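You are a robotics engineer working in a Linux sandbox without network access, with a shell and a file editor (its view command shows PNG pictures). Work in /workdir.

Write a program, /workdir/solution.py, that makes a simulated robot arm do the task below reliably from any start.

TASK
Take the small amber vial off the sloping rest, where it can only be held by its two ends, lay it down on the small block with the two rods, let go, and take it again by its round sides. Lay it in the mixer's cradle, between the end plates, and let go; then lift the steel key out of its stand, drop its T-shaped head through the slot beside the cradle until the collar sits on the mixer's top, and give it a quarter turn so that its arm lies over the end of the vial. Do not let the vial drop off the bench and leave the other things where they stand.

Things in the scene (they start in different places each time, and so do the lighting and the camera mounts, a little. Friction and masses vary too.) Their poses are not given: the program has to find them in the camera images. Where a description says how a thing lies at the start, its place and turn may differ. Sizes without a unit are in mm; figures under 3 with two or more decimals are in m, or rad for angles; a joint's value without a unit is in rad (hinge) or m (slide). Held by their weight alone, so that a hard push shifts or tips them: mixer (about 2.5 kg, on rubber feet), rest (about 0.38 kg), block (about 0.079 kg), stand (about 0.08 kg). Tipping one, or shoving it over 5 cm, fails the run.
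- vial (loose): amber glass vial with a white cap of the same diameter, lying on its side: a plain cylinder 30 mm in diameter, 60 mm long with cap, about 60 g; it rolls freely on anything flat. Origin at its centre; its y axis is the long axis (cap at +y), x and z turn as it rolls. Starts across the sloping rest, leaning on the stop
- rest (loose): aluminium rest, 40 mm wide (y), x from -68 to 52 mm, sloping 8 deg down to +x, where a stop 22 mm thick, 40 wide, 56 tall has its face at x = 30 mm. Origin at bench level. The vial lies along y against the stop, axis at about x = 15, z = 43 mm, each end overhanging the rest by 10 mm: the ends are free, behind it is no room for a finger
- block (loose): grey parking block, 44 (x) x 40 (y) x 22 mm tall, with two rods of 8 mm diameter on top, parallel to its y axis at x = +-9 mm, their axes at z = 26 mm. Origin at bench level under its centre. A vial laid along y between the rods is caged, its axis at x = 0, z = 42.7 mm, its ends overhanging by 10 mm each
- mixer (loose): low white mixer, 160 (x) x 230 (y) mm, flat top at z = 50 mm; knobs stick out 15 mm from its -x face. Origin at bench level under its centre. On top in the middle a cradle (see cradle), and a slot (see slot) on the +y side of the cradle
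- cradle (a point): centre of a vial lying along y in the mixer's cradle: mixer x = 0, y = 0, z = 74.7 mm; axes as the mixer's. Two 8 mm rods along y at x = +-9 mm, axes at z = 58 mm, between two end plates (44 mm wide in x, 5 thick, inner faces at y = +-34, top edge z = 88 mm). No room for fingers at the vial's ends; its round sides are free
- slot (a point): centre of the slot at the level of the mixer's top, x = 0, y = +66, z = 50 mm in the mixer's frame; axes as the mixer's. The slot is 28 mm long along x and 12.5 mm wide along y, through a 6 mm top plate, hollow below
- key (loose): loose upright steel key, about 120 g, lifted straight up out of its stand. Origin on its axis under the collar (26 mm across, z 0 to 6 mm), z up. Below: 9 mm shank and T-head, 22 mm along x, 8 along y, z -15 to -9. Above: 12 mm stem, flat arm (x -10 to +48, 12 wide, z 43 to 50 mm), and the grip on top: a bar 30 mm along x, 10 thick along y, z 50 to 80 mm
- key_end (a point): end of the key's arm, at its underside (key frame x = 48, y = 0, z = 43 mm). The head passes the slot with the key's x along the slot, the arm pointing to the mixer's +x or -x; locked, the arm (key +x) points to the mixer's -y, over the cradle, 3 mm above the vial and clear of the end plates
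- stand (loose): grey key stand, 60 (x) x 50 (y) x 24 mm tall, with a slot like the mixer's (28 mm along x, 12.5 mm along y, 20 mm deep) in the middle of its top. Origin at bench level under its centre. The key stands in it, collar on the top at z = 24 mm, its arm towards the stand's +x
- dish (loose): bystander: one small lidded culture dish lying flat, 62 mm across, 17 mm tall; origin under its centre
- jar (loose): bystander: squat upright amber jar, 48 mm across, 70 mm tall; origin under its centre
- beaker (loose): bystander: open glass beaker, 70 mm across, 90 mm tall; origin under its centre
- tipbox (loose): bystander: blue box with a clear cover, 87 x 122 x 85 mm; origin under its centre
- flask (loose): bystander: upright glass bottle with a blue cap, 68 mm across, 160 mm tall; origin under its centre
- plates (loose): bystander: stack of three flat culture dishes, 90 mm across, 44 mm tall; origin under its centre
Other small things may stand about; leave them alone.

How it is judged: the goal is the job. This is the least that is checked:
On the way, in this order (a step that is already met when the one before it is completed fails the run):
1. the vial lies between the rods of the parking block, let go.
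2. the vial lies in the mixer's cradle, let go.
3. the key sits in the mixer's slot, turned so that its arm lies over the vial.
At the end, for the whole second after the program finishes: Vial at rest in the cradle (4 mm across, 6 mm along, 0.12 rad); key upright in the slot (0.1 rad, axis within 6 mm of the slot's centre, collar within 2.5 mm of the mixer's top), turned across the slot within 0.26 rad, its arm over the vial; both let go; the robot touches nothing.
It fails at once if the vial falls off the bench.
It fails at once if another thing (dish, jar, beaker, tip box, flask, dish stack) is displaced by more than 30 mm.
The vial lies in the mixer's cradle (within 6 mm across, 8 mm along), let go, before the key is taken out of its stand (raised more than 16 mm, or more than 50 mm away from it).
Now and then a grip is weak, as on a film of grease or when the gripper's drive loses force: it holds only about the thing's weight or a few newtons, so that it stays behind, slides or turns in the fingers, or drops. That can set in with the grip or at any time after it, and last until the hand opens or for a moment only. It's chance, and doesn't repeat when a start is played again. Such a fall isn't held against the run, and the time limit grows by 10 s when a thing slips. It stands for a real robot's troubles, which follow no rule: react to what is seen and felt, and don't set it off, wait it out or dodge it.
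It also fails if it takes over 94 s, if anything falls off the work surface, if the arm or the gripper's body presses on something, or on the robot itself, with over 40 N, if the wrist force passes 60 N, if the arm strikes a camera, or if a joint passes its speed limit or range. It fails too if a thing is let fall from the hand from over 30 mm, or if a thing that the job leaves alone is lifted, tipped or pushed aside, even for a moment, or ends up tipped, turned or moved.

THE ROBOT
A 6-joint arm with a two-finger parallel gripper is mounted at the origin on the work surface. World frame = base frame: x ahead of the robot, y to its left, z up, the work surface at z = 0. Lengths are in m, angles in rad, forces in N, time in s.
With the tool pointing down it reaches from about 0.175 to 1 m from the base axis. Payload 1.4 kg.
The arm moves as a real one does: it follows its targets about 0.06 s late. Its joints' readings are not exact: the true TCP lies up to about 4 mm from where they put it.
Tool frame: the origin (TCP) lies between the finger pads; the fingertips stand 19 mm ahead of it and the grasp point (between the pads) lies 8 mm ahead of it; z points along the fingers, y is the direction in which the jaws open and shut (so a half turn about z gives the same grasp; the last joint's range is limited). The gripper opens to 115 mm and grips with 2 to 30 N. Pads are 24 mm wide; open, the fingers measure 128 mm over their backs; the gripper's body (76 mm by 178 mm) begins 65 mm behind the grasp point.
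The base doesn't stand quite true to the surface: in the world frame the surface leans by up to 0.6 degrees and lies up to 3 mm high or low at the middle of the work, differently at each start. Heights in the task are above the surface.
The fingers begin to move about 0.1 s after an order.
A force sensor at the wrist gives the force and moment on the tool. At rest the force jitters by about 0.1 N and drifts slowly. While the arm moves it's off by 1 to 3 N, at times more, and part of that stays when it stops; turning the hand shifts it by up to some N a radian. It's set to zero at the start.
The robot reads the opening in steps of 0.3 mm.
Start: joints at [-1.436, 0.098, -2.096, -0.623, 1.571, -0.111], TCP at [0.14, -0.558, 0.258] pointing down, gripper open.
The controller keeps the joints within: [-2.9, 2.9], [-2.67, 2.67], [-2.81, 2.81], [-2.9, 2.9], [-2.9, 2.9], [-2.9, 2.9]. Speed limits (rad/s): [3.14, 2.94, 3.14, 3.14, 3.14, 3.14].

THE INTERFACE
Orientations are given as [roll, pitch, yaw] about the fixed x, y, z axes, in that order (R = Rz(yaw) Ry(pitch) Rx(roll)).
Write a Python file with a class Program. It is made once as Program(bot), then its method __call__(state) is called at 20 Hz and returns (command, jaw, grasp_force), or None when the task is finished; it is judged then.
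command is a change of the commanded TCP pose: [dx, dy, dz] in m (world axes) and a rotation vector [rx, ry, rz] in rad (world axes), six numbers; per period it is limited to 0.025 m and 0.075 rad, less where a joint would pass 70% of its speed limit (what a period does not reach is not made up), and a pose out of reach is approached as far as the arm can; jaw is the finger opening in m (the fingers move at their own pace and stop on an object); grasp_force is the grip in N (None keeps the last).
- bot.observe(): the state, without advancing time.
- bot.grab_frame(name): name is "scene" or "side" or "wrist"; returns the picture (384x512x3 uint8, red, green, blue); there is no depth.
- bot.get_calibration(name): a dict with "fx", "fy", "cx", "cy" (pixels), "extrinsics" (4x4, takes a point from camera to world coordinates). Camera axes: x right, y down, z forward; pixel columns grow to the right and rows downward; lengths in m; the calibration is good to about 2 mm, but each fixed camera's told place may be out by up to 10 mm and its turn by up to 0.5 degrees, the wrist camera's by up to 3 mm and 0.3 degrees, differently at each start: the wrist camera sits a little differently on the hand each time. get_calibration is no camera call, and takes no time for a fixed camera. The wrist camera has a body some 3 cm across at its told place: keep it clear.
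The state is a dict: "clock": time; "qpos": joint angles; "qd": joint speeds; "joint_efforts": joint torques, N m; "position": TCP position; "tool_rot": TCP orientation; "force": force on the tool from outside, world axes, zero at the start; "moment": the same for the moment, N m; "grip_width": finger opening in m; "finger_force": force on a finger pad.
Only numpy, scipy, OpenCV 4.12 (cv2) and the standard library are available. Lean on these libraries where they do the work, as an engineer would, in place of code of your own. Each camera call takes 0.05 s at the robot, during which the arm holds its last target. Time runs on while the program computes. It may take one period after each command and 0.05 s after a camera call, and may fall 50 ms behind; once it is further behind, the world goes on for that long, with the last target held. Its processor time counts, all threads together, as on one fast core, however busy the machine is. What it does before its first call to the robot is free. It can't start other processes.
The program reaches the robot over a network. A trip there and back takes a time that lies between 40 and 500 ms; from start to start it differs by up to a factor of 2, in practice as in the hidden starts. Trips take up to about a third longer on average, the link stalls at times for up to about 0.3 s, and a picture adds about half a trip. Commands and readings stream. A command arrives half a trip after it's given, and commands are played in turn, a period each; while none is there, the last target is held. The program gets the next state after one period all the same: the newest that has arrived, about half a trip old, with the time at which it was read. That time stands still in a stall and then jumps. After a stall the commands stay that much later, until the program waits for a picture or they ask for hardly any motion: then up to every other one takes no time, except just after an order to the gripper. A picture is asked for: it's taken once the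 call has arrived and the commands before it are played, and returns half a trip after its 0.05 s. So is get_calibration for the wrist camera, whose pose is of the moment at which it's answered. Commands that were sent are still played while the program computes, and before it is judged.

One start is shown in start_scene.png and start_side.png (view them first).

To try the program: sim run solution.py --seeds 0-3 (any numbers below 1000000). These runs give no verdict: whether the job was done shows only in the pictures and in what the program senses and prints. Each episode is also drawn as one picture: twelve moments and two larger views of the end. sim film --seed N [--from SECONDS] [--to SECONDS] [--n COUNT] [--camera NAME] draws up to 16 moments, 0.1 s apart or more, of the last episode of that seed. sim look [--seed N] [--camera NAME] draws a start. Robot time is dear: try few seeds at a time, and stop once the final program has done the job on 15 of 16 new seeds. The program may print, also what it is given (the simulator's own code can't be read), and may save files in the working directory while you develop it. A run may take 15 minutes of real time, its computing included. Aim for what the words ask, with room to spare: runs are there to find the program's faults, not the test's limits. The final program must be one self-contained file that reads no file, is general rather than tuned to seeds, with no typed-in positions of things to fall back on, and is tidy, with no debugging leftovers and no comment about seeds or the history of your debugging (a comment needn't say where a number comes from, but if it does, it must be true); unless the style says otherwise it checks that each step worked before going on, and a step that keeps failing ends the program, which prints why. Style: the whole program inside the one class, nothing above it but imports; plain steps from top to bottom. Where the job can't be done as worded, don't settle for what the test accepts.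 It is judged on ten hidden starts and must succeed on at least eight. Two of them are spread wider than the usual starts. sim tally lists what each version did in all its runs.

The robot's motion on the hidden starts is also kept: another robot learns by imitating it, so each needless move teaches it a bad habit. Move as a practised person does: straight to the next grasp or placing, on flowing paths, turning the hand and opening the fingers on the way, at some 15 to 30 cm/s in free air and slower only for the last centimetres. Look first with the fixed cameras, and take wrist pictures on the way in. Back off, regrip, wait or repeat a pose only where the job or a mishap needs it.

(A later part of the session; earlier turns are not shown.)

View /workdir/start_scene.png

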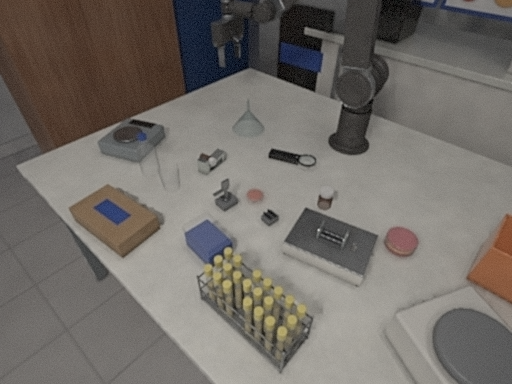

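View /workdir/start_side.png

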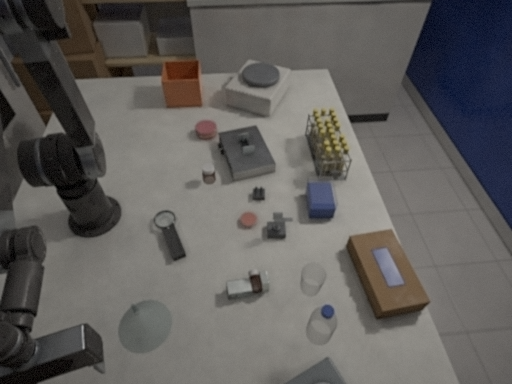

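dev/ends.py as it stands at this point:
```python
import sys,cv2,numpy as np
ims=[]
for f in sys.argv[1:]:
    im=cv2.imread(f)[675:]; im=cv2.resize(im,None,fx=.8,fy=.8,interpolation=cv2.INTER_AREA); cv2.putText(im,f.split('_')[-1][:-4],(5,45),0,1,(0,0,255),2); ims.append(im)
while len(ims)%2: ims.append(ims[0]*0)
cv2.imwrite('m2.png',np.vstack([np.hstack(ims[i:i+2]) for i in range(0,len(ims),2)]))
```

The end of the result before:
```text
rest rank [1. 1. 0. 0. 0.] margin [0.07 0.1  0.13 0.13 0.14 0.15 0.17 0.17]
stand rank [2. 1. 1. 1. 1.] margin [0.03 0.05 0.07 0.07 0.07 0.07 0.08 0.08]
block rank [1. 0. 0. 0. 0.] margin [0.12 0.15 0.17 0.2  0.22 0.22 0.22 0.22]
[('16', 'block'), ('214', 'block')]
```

```bash
cd /workdir && sim run solution.py --seeds 205,207 | tee dev/o.txt; sim run solution.py --seeds 112-115 | tee -a dev/o.txt; python3 dev/ends.py $(grep -o '/workdir/pics/[^ ]*png' dev/o.txt); sim tally | tail -1
```

View /workdir/m2.png

```text
seed 205: ran (26.93 s, 0.84 s of it while the program computed)
  peaks (forces smoothed over 0.04 s; joint_speed as a share of its limit): {'wrist_N': 9.82, 'joint_speed': 0.43}
seed 207: ran (28.03 s, 0.72 s of it while the program computed)
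  peaks (forces smoothed over 0.04 s; joint_speed as a share of its limit): {'wrist_N': 19.2, 'joint_speed': 0.43}
seed 205 drawn, picture: /workdir/pics/film_152_205.png
seed 207 drawn, picture: /workdir/pics/film_152_207.png
2 run
seed 112: ran (27.43 s, 0.85 s of it while the program computed)
  peaks (forces smoothed over 0.04 s; joint_speed as a share of its limit): {'wrist_N': 9.76, 'joint_speed': 0.43}
seed 113: ran (26.38 s, 0.61 s of it while the program computed)
  peaks (forces smoothed over 0.04 s; joint_speed as a share of its limit): {'wrist_N': 22.6, 'joint_speed': 0.43}
seed 114: ran (31.49 s, 0.73 s of it while the program computed)
  peaks (forces smoothed over 0.04 s; joint_speed as a share of its limit): {'wrist_N': 7.32, 'joint_speed': 0.43}
  printed:
    11.5 s, cradle_vial: the grip on the vial is weak
    13.3 s, cradle_vial: the grip on the vial is weak
seed 115: ran (27.29 s, 0.92 s of it while the program computed)
  peaks (forces smoothed over 0.04 s; joint_speed as a share of its limit): {'wrist_N': 11.03, 'joint_speed': 0.5}
seed 112 drawn, picture: /workdir/pics/film_156_112.png
seed 113 drawn, picture: /workdir/pics/film_156_113.png
seed 114 drawn, picture: /workdir/pics/film_156_114.png
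seed 115 drawn, picture: /workdir/pics/film_156_115.png
4 run
version 18, solution.py as it stands: 6 runs, on seeds 112-115,205,207; peak wrist force 23 N, highest fall 0 mm, largest shift of a thing to be left alone 2 mm
```

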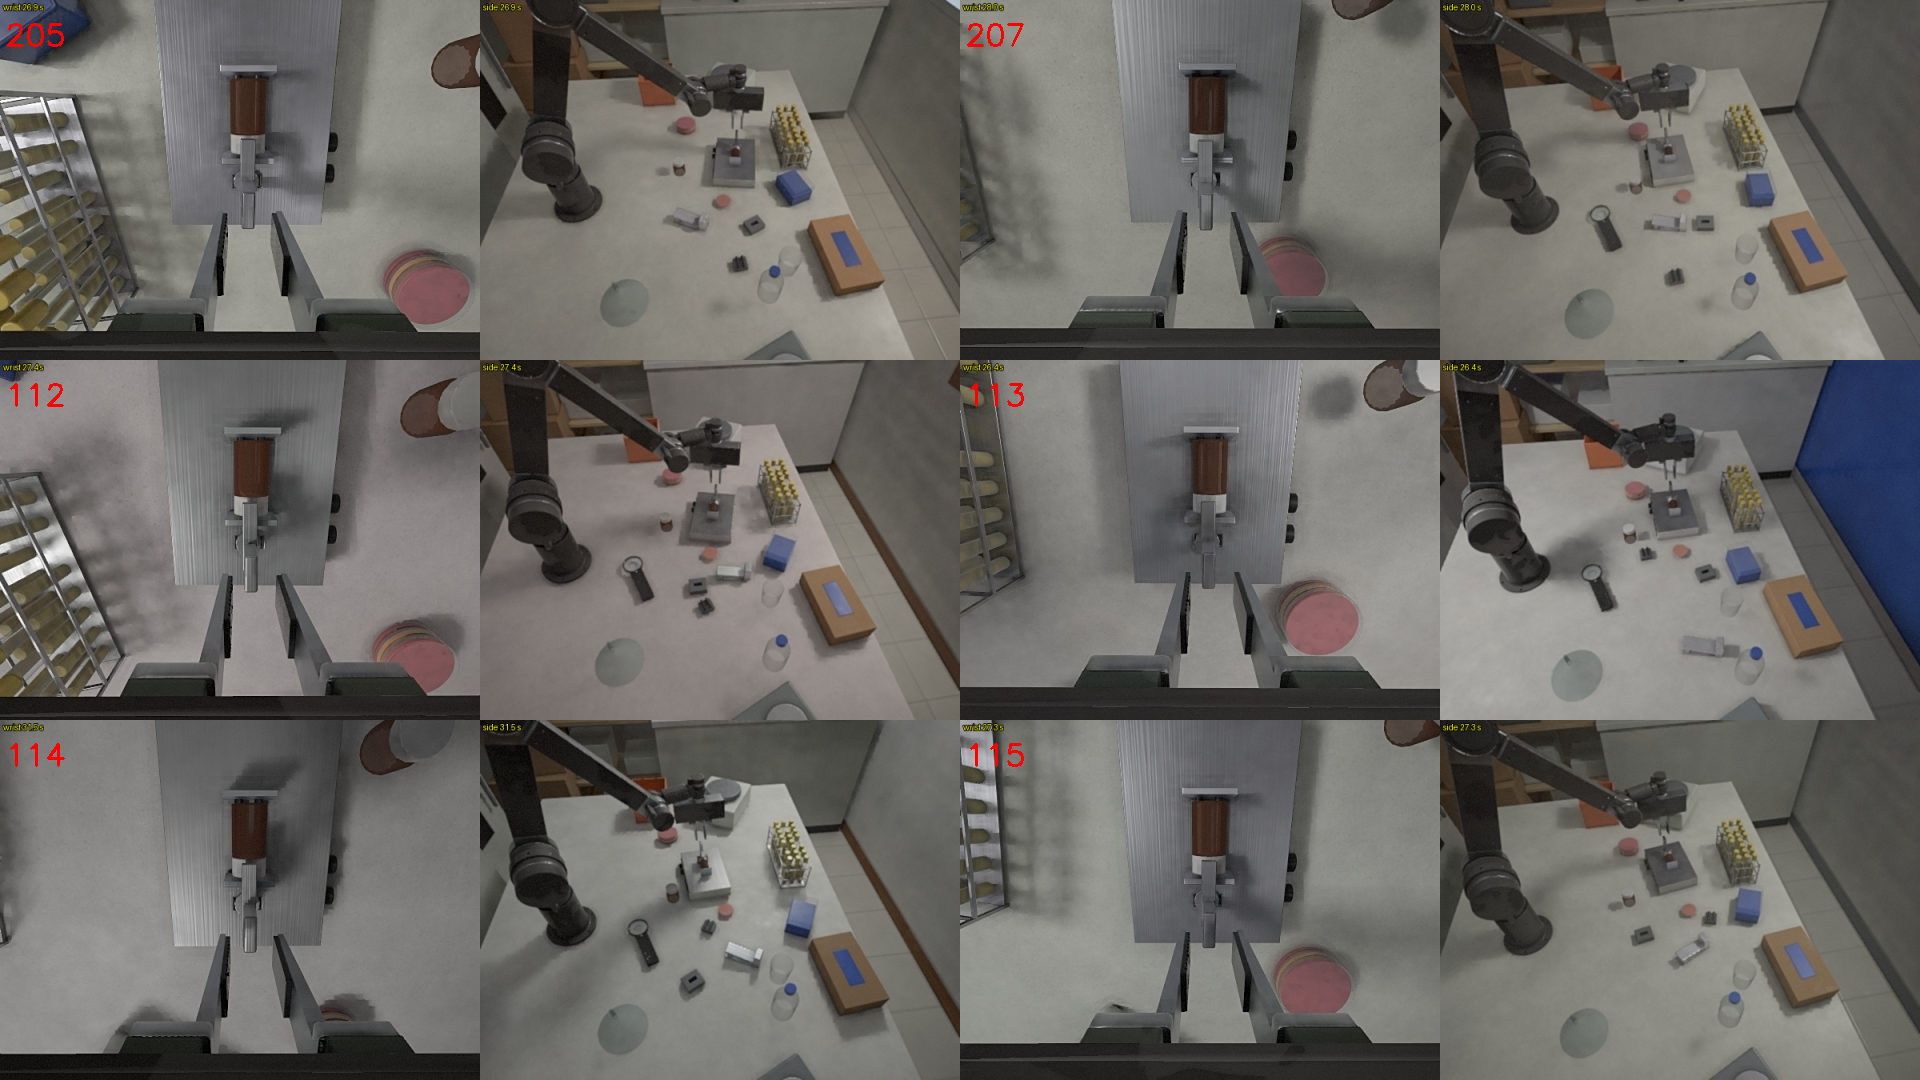

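```bash
cd /workdir && sim run solution.py --seeds 116-121 | tee dev/o.txt; python3 dev/ends.py $(grep -o '/workdir/pics/[^ ]*png' dev/o.txt); sim tally | tail -1
```

View /workdir/m2.png

```text
seed 116: ran (27.67 s, 0.74 s of it while the program computed)
  peaks (forces smoothed over 0.04 s; joint_speed as a share of its limit): {'wrist_N': 8.92, 'joint_speed': 0.43}
seed 117: ran (27.67 s, 0.71 s of it while the program computed)
  peaks (forces smoothed over 0.04 s; joint_speed as a share of its limit): {'wrist_N': 2.89, 'joint_speed': 0.43}
seed 118: ran (26.64 s, 0.92 s of it while the program computed)
  peaks (forces smoothed over 0.04 s; joint_speed as a share of its limit): {'wrist_N': 5.22, 'joint_speed': 0.43}
seed 119: ran (28.38 s, 0.88 s of it while the program computed)
  peaks (forces smoothed over 0.04 s; joint_speed as a share of its limit): {'wrist_N': 3.74, 'joint_speed': 0.43}
seed 120: ran (27.04 s, 0.78 s of it while the program computed)
  peaks (forces smoothed over 0.04 s; joint_speed as a share of its limit): {'wrist_N': 3.43, 'joint_speed': 0.43}
seed 121: ran (25.83 s, 0.61 s of it while the program computed)
  peaks (forces smoothed over 0.04 s; joint_speed as a share of its limit): {'wrist_N': 4.69, 'joint_speed': 0.43}
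seed 116 drawn, picture: /workdir/pics/film_162_116.png
seed 117 drawn, picture: /workdir/pics/film_162_117.png
seed 118 drawn, picture: /workdir/pics/film_162_118.png
seed 119 drawn, picture: /workdir/pics/film_162_119.png
seed 120 drawn, picture: /workdir/pics/film_162_120.png
seed 121 drawn, picture: /workdir/pics/film_162_121.png
6 run
version 18, solution.py as it stands: 12 runs, on seeds 112-121,205,207; peak wrist force 23 N, highest fall 0 mm, largest shift of a thing to be left alone 2 mm
```

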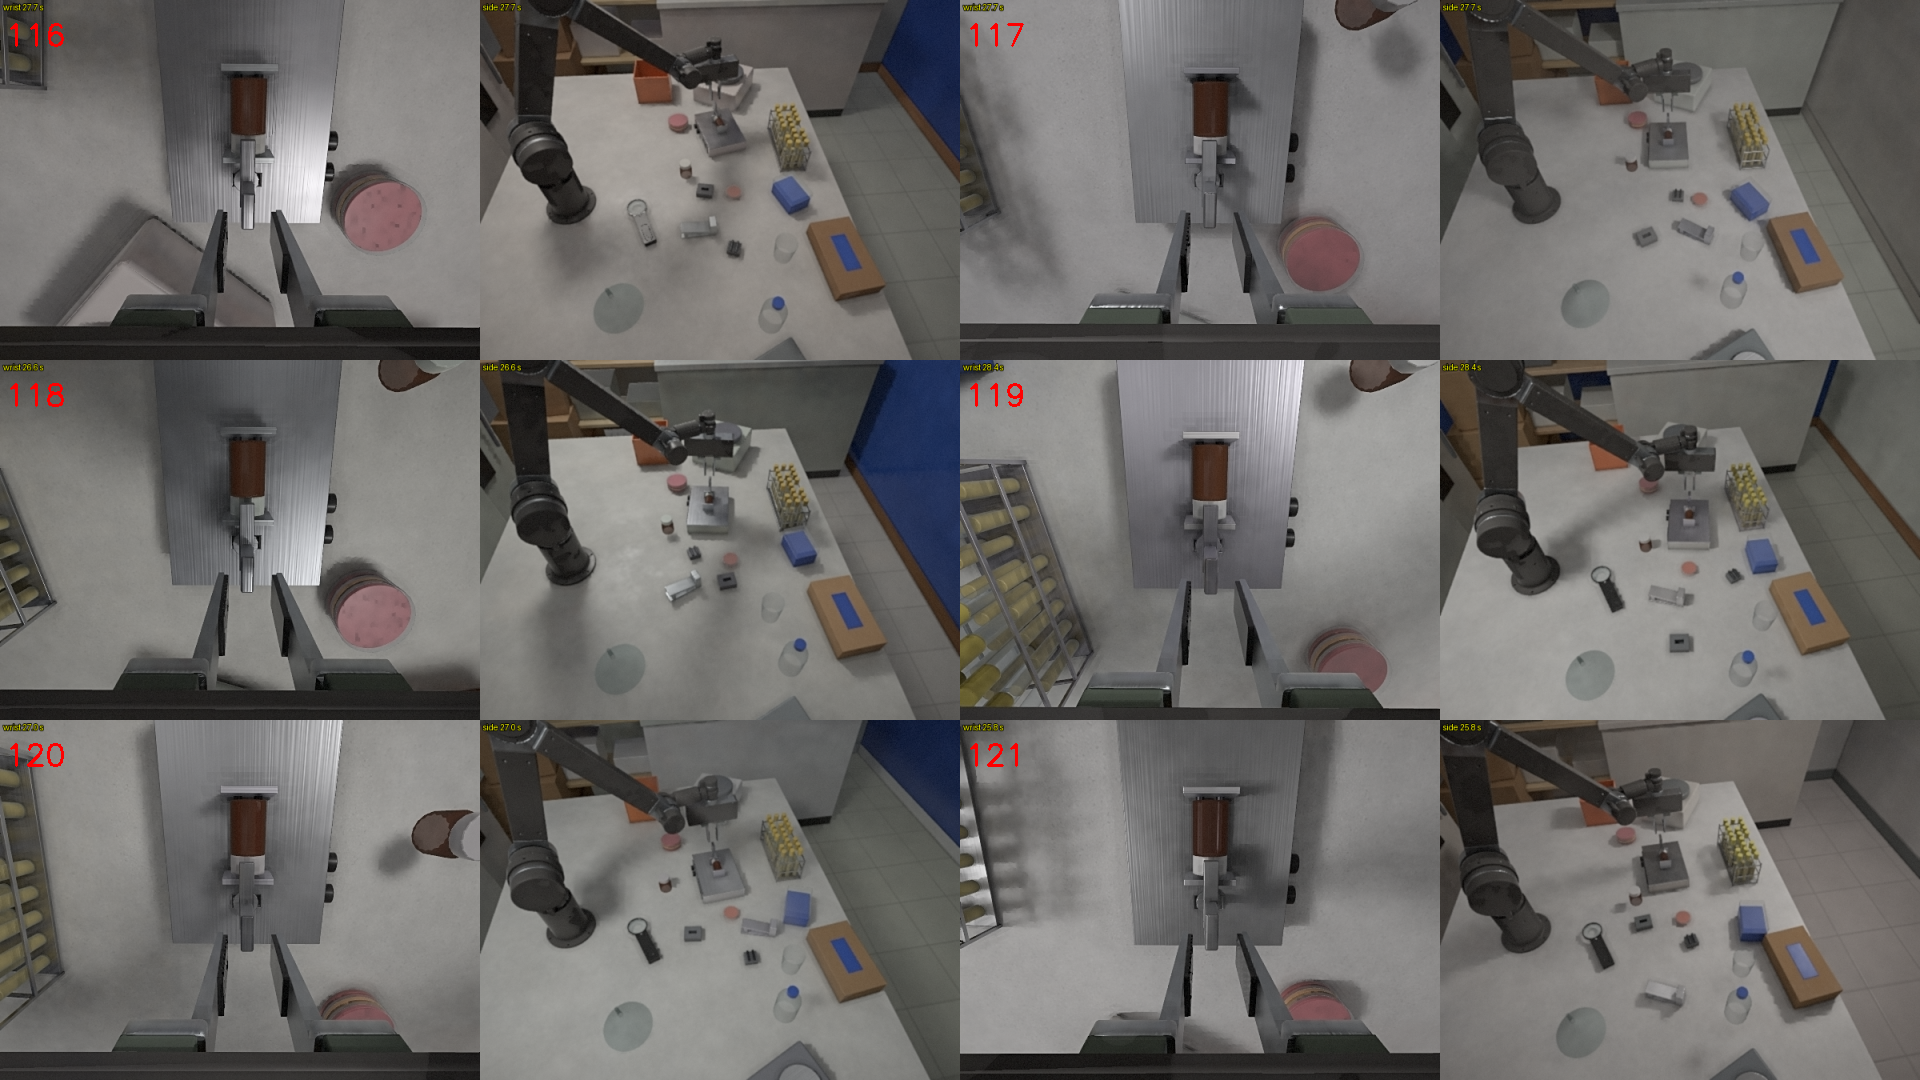

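```bash
cd /workdir && sim run solution.py --seeds 122-127 | tee dev/o.txt; python3 dev/ends.py $(grep -o '/workdir/pics/[^ ]*png' dev/o.txt); sim tally
```

View /workdir/m2.png

```text
seed 122: ran (26.57 s, 0.78 s of it while the program computed)
  peaks (forces smoothed over 0.04 s; joint_speed as a share of its limit): {'wrist_N': 5.97, 'joint_speed': 0.43}
seed 123: ran (27.98 s, 0.72 s of it while the program computed)
  peaks (forces smoothed over 0.04 s; joint_speed as a share of its limit): {'wrist_N': 3.18, 'joint_speed': 0.43}
seed 124: ran (28.87 s, 0.75 s of it while the program computed)
  peaks (forces smoothed over 0.04 s; joint_speed as a share of its limit): {'wrist_N': 7.39, 'joint_speed': 0.43}
  printed:
    11.7 s, cradle_vial: the grip on the vial is weak
seed 125: ran (26.65 s, 0.76 s of it while the program computed)
  peaks (forces smoothed over 0.04 s; joint_speed as a share of its limit): {'wrist_N': 8.98, 'joint_speed': 0.44}
seed 126: ran (31.09 s, 0.58 s of it while the program computed)
  peaks (forces smoothed over 0.04 s; joint_speed as a share of its limit): {'wrist_N': 14.07, 'joint_speed': 0.43}
  printed:
    12.3 s, cradle_vial: the grip on the vial is weak
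seed 127: ran (30.51 s, 0.91 s of it while the program computed)
  peaks (forces smoothed over 0.04 s; joint_speed as a share of its limit): {'wrist_N': 11.93, 'joint_speed': 0.43}
  printed:
    20.7 s, lock_key: the grip on the key is weak
seed 122 drawn, picture: /workdir/pics/film_168_122.png
seed 123 drawn, picture: /workdir/pics/film_168_123.png
seed 124 drawn, picture: /workdir/pics/film_168_124.png
seed 125 drawn, picture: /workdir/pics/film_168_125.png
seed 126 drawn, picture: /workdir/pics/film_168_126.png
seed 127 drawn, picture: /workdir/pics/film_168_127.png
6 run
versions 1-6: 97 runs
version 7, dev/logged.py: 3 runs, on seeds 3,8,12; peak wrist force 67 N, highest fall 67 mm, largest shift of a thing to be left alone 0 mm
version 8, dev/logged.py: 3 runs, on seeds 15,18,20; peak wrist force 69 N, highest fall 79 mm, largest shift of a thing to be left alone 18 mm
version 9, dev/logged.py: 3 runs, on seeds 15,18,20; peak wrist force 59 N, highest fall 88 mm, largest shift of a thing to be left alone 39 mm
version 10, dev/logged.py: 1 runs, on seeds 40; peak wrist force 27 N, highest fall 0 mm, largest shift of a thing to be left alone 1 mm
version 11, dev/logged.py: 1 runs, on seeds 20; peak wrist force 8 N, highest fall 0 mm, largest shift of a thing to be left alone 3 mm
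version 12, dev/logged.py: 1 runs, on seeds 40; peak wrist force 15 N, highest fall 0 mm, largest shift of a thing to be left alone 0 mm
version 13, dev/logged.py: 2 runs, on seeds 20-21; peak wrist force 14 N, highest fall 78 mm, largest shift of a thing to be left alone 8 mm
version 14, solution.py: 8 runs, on seeds 100-107; peak wrist force 12 N, highest fall 0 mm, largest shift of a thing to be left alone 3 mm
version 15, solution.py: 6 runs, on seeds 105,108-111,205; peak wrist force 20 N, highest fall 8 mm, largest shift of a thing to be left alone 24 mm
version 16, dev/logged.py: 1 runs, on seeds 205; peak wrist force 9 N, highest fall 12 mm, largest shift of a thing to be left alone 1 mm
version 17, dev/logged.py: 24 runs, on seeds 206-229; peak wrist force 2 N, highest fall 0 mm, largest shift of a thing to be left alone 0 mm
version 18, solution.py as it stands: 18 runs, on seeds 112-127,205,207; peak wrist force 23 N, highest fall 0 mm, largest shift of a thing to be left alone 2 mm
```

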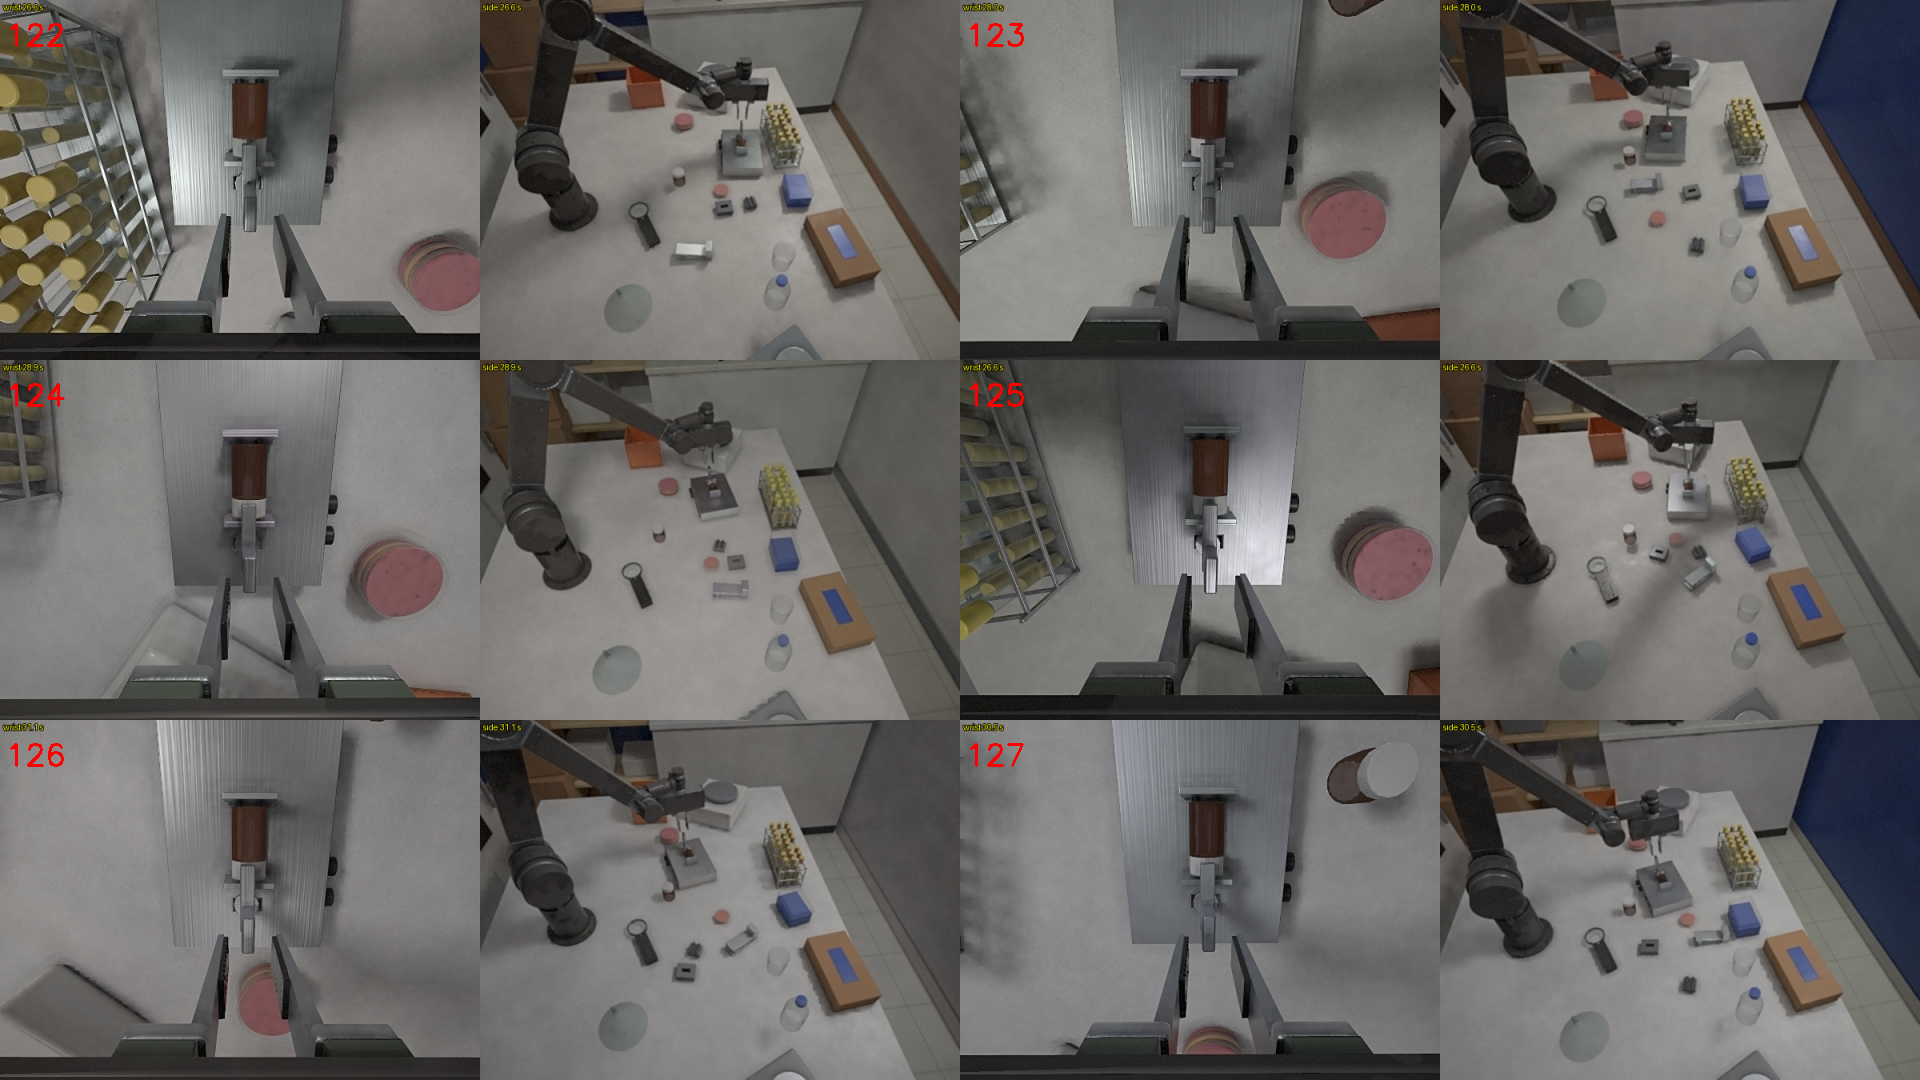

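```bash
cd /workdir && python3 - <<'E'
import ast
s=open('solution.py').read(); t=ast.parse(s)
print([type(n).__name__ for n in t.body], len(s.splitlines()), max(map(len,s.splitlines())))
c=t.body[-1]; print('unused:',[f.name for f in c.body if isinstance(f,ast.FunctionDef) and not f.name.startswith('__') and 'self.'+f.name not in s])
E
grep -nEi 'seed|debug|open\(|pickle|todo|print\(' solution.py; grep -n '#' solution.py | grep -v -- '-----'
```

```text
['Import', 'ImportFrom', 'Import', 'Import', 'ImportFrom', 'ImportFrom', 'ImportFrom', 'ClassDef'] 948 130
unused: []
69:                    print(f"{self.state['clock']:.1f} s, {step.__name__}: {mishap}")
72:                print(f"Giving up: {step.__name__} failed {self.TRIES} times.")
137:            print(f"{self.state['clock']:.1f} s: the key's head caught on the slot's rim")
20:    FAST, BRISK, NEAR, FEEL, CREEP = 0.28, 0.16, 0.08, 0.03, 0.012  # m/s
21:    TURN_RATE = 1.35                                                # rad/s
22:    LIGHT_GRIP, GRIP, FIRM_GRIP, TOUCH = 4.0, 14.0, 22.0, 5.0       # N
23:    TWIST_LIMIT = 2.75                                              # rad, kept inside the last joint's range
25:    # Where the vial's centre or the key's origin lies in each fixture's frame.
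28:    # Kinds of grip: the thing, its width between the pads, and the fingers' opening around it.
42:        self.held = None       # the grip on the thing in the hand
43:        self.last_grip = None  # the grip last tried
44:        self.bumped = None     # its kind, if a finger met something on the way in
45:        self.things = {}       # pose of the vial or key, while it lies as last seen
46:        self.last_held = {}    # where the hand was when it last had the vial or key
47:        self.places = {}       # pose of each fixture
48:        self.spares = {}       # other places where a fixture may stand, until it has been seen from close by
49:        self.fixed_views = []  # the fixed cameras' pictures of the start
50:        self.wrist = None      # the wrist camera's calibration
51:        self.mount = None      # the wrist camera's pose on the hand
89:            if self.held:  # a dropped vial that had to be taken some other way goes back to the block first
290:            # Hop over the thing to its other sides; fingers wider than the vial's diagonal may turn as they rise.
374:        # The camera looks past the hand on its +x side, so do not stop beyond the goal in that direction.
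452:        outward = pose[:2, 2] @ wrist / np.linalg.norm(wrist)  # fingers that point away from the base bring the forearm low
480:        # Spots of the right shade are the candidates; the edges decide between them.
547:        if fixture == "rest":  # the first close look also tells roughly how far off the survey is
562:        tint = np.interp(tint, (0, 0.25, 0.5, 0.6), (0, 1, 1, 0)).astype(np.float32)  # a full blue is some other thing
641:        # An empty seat's rods can pass for a vial, so a middling match must also be amber.
703:        # The summed commands drift from the arm where a joint limits it; a small difference is partly just the arm's lag.
711:        view.last_row = 335  # below this the gripper fills the picture
853:        # The rest's frame is put under the vial, 15 mm along x from its stated origin.
861:            # The block's edges are rounded off by about 0.5 mm.
866:            # These two only hide or obstruct, and are drawn on the large side.
```

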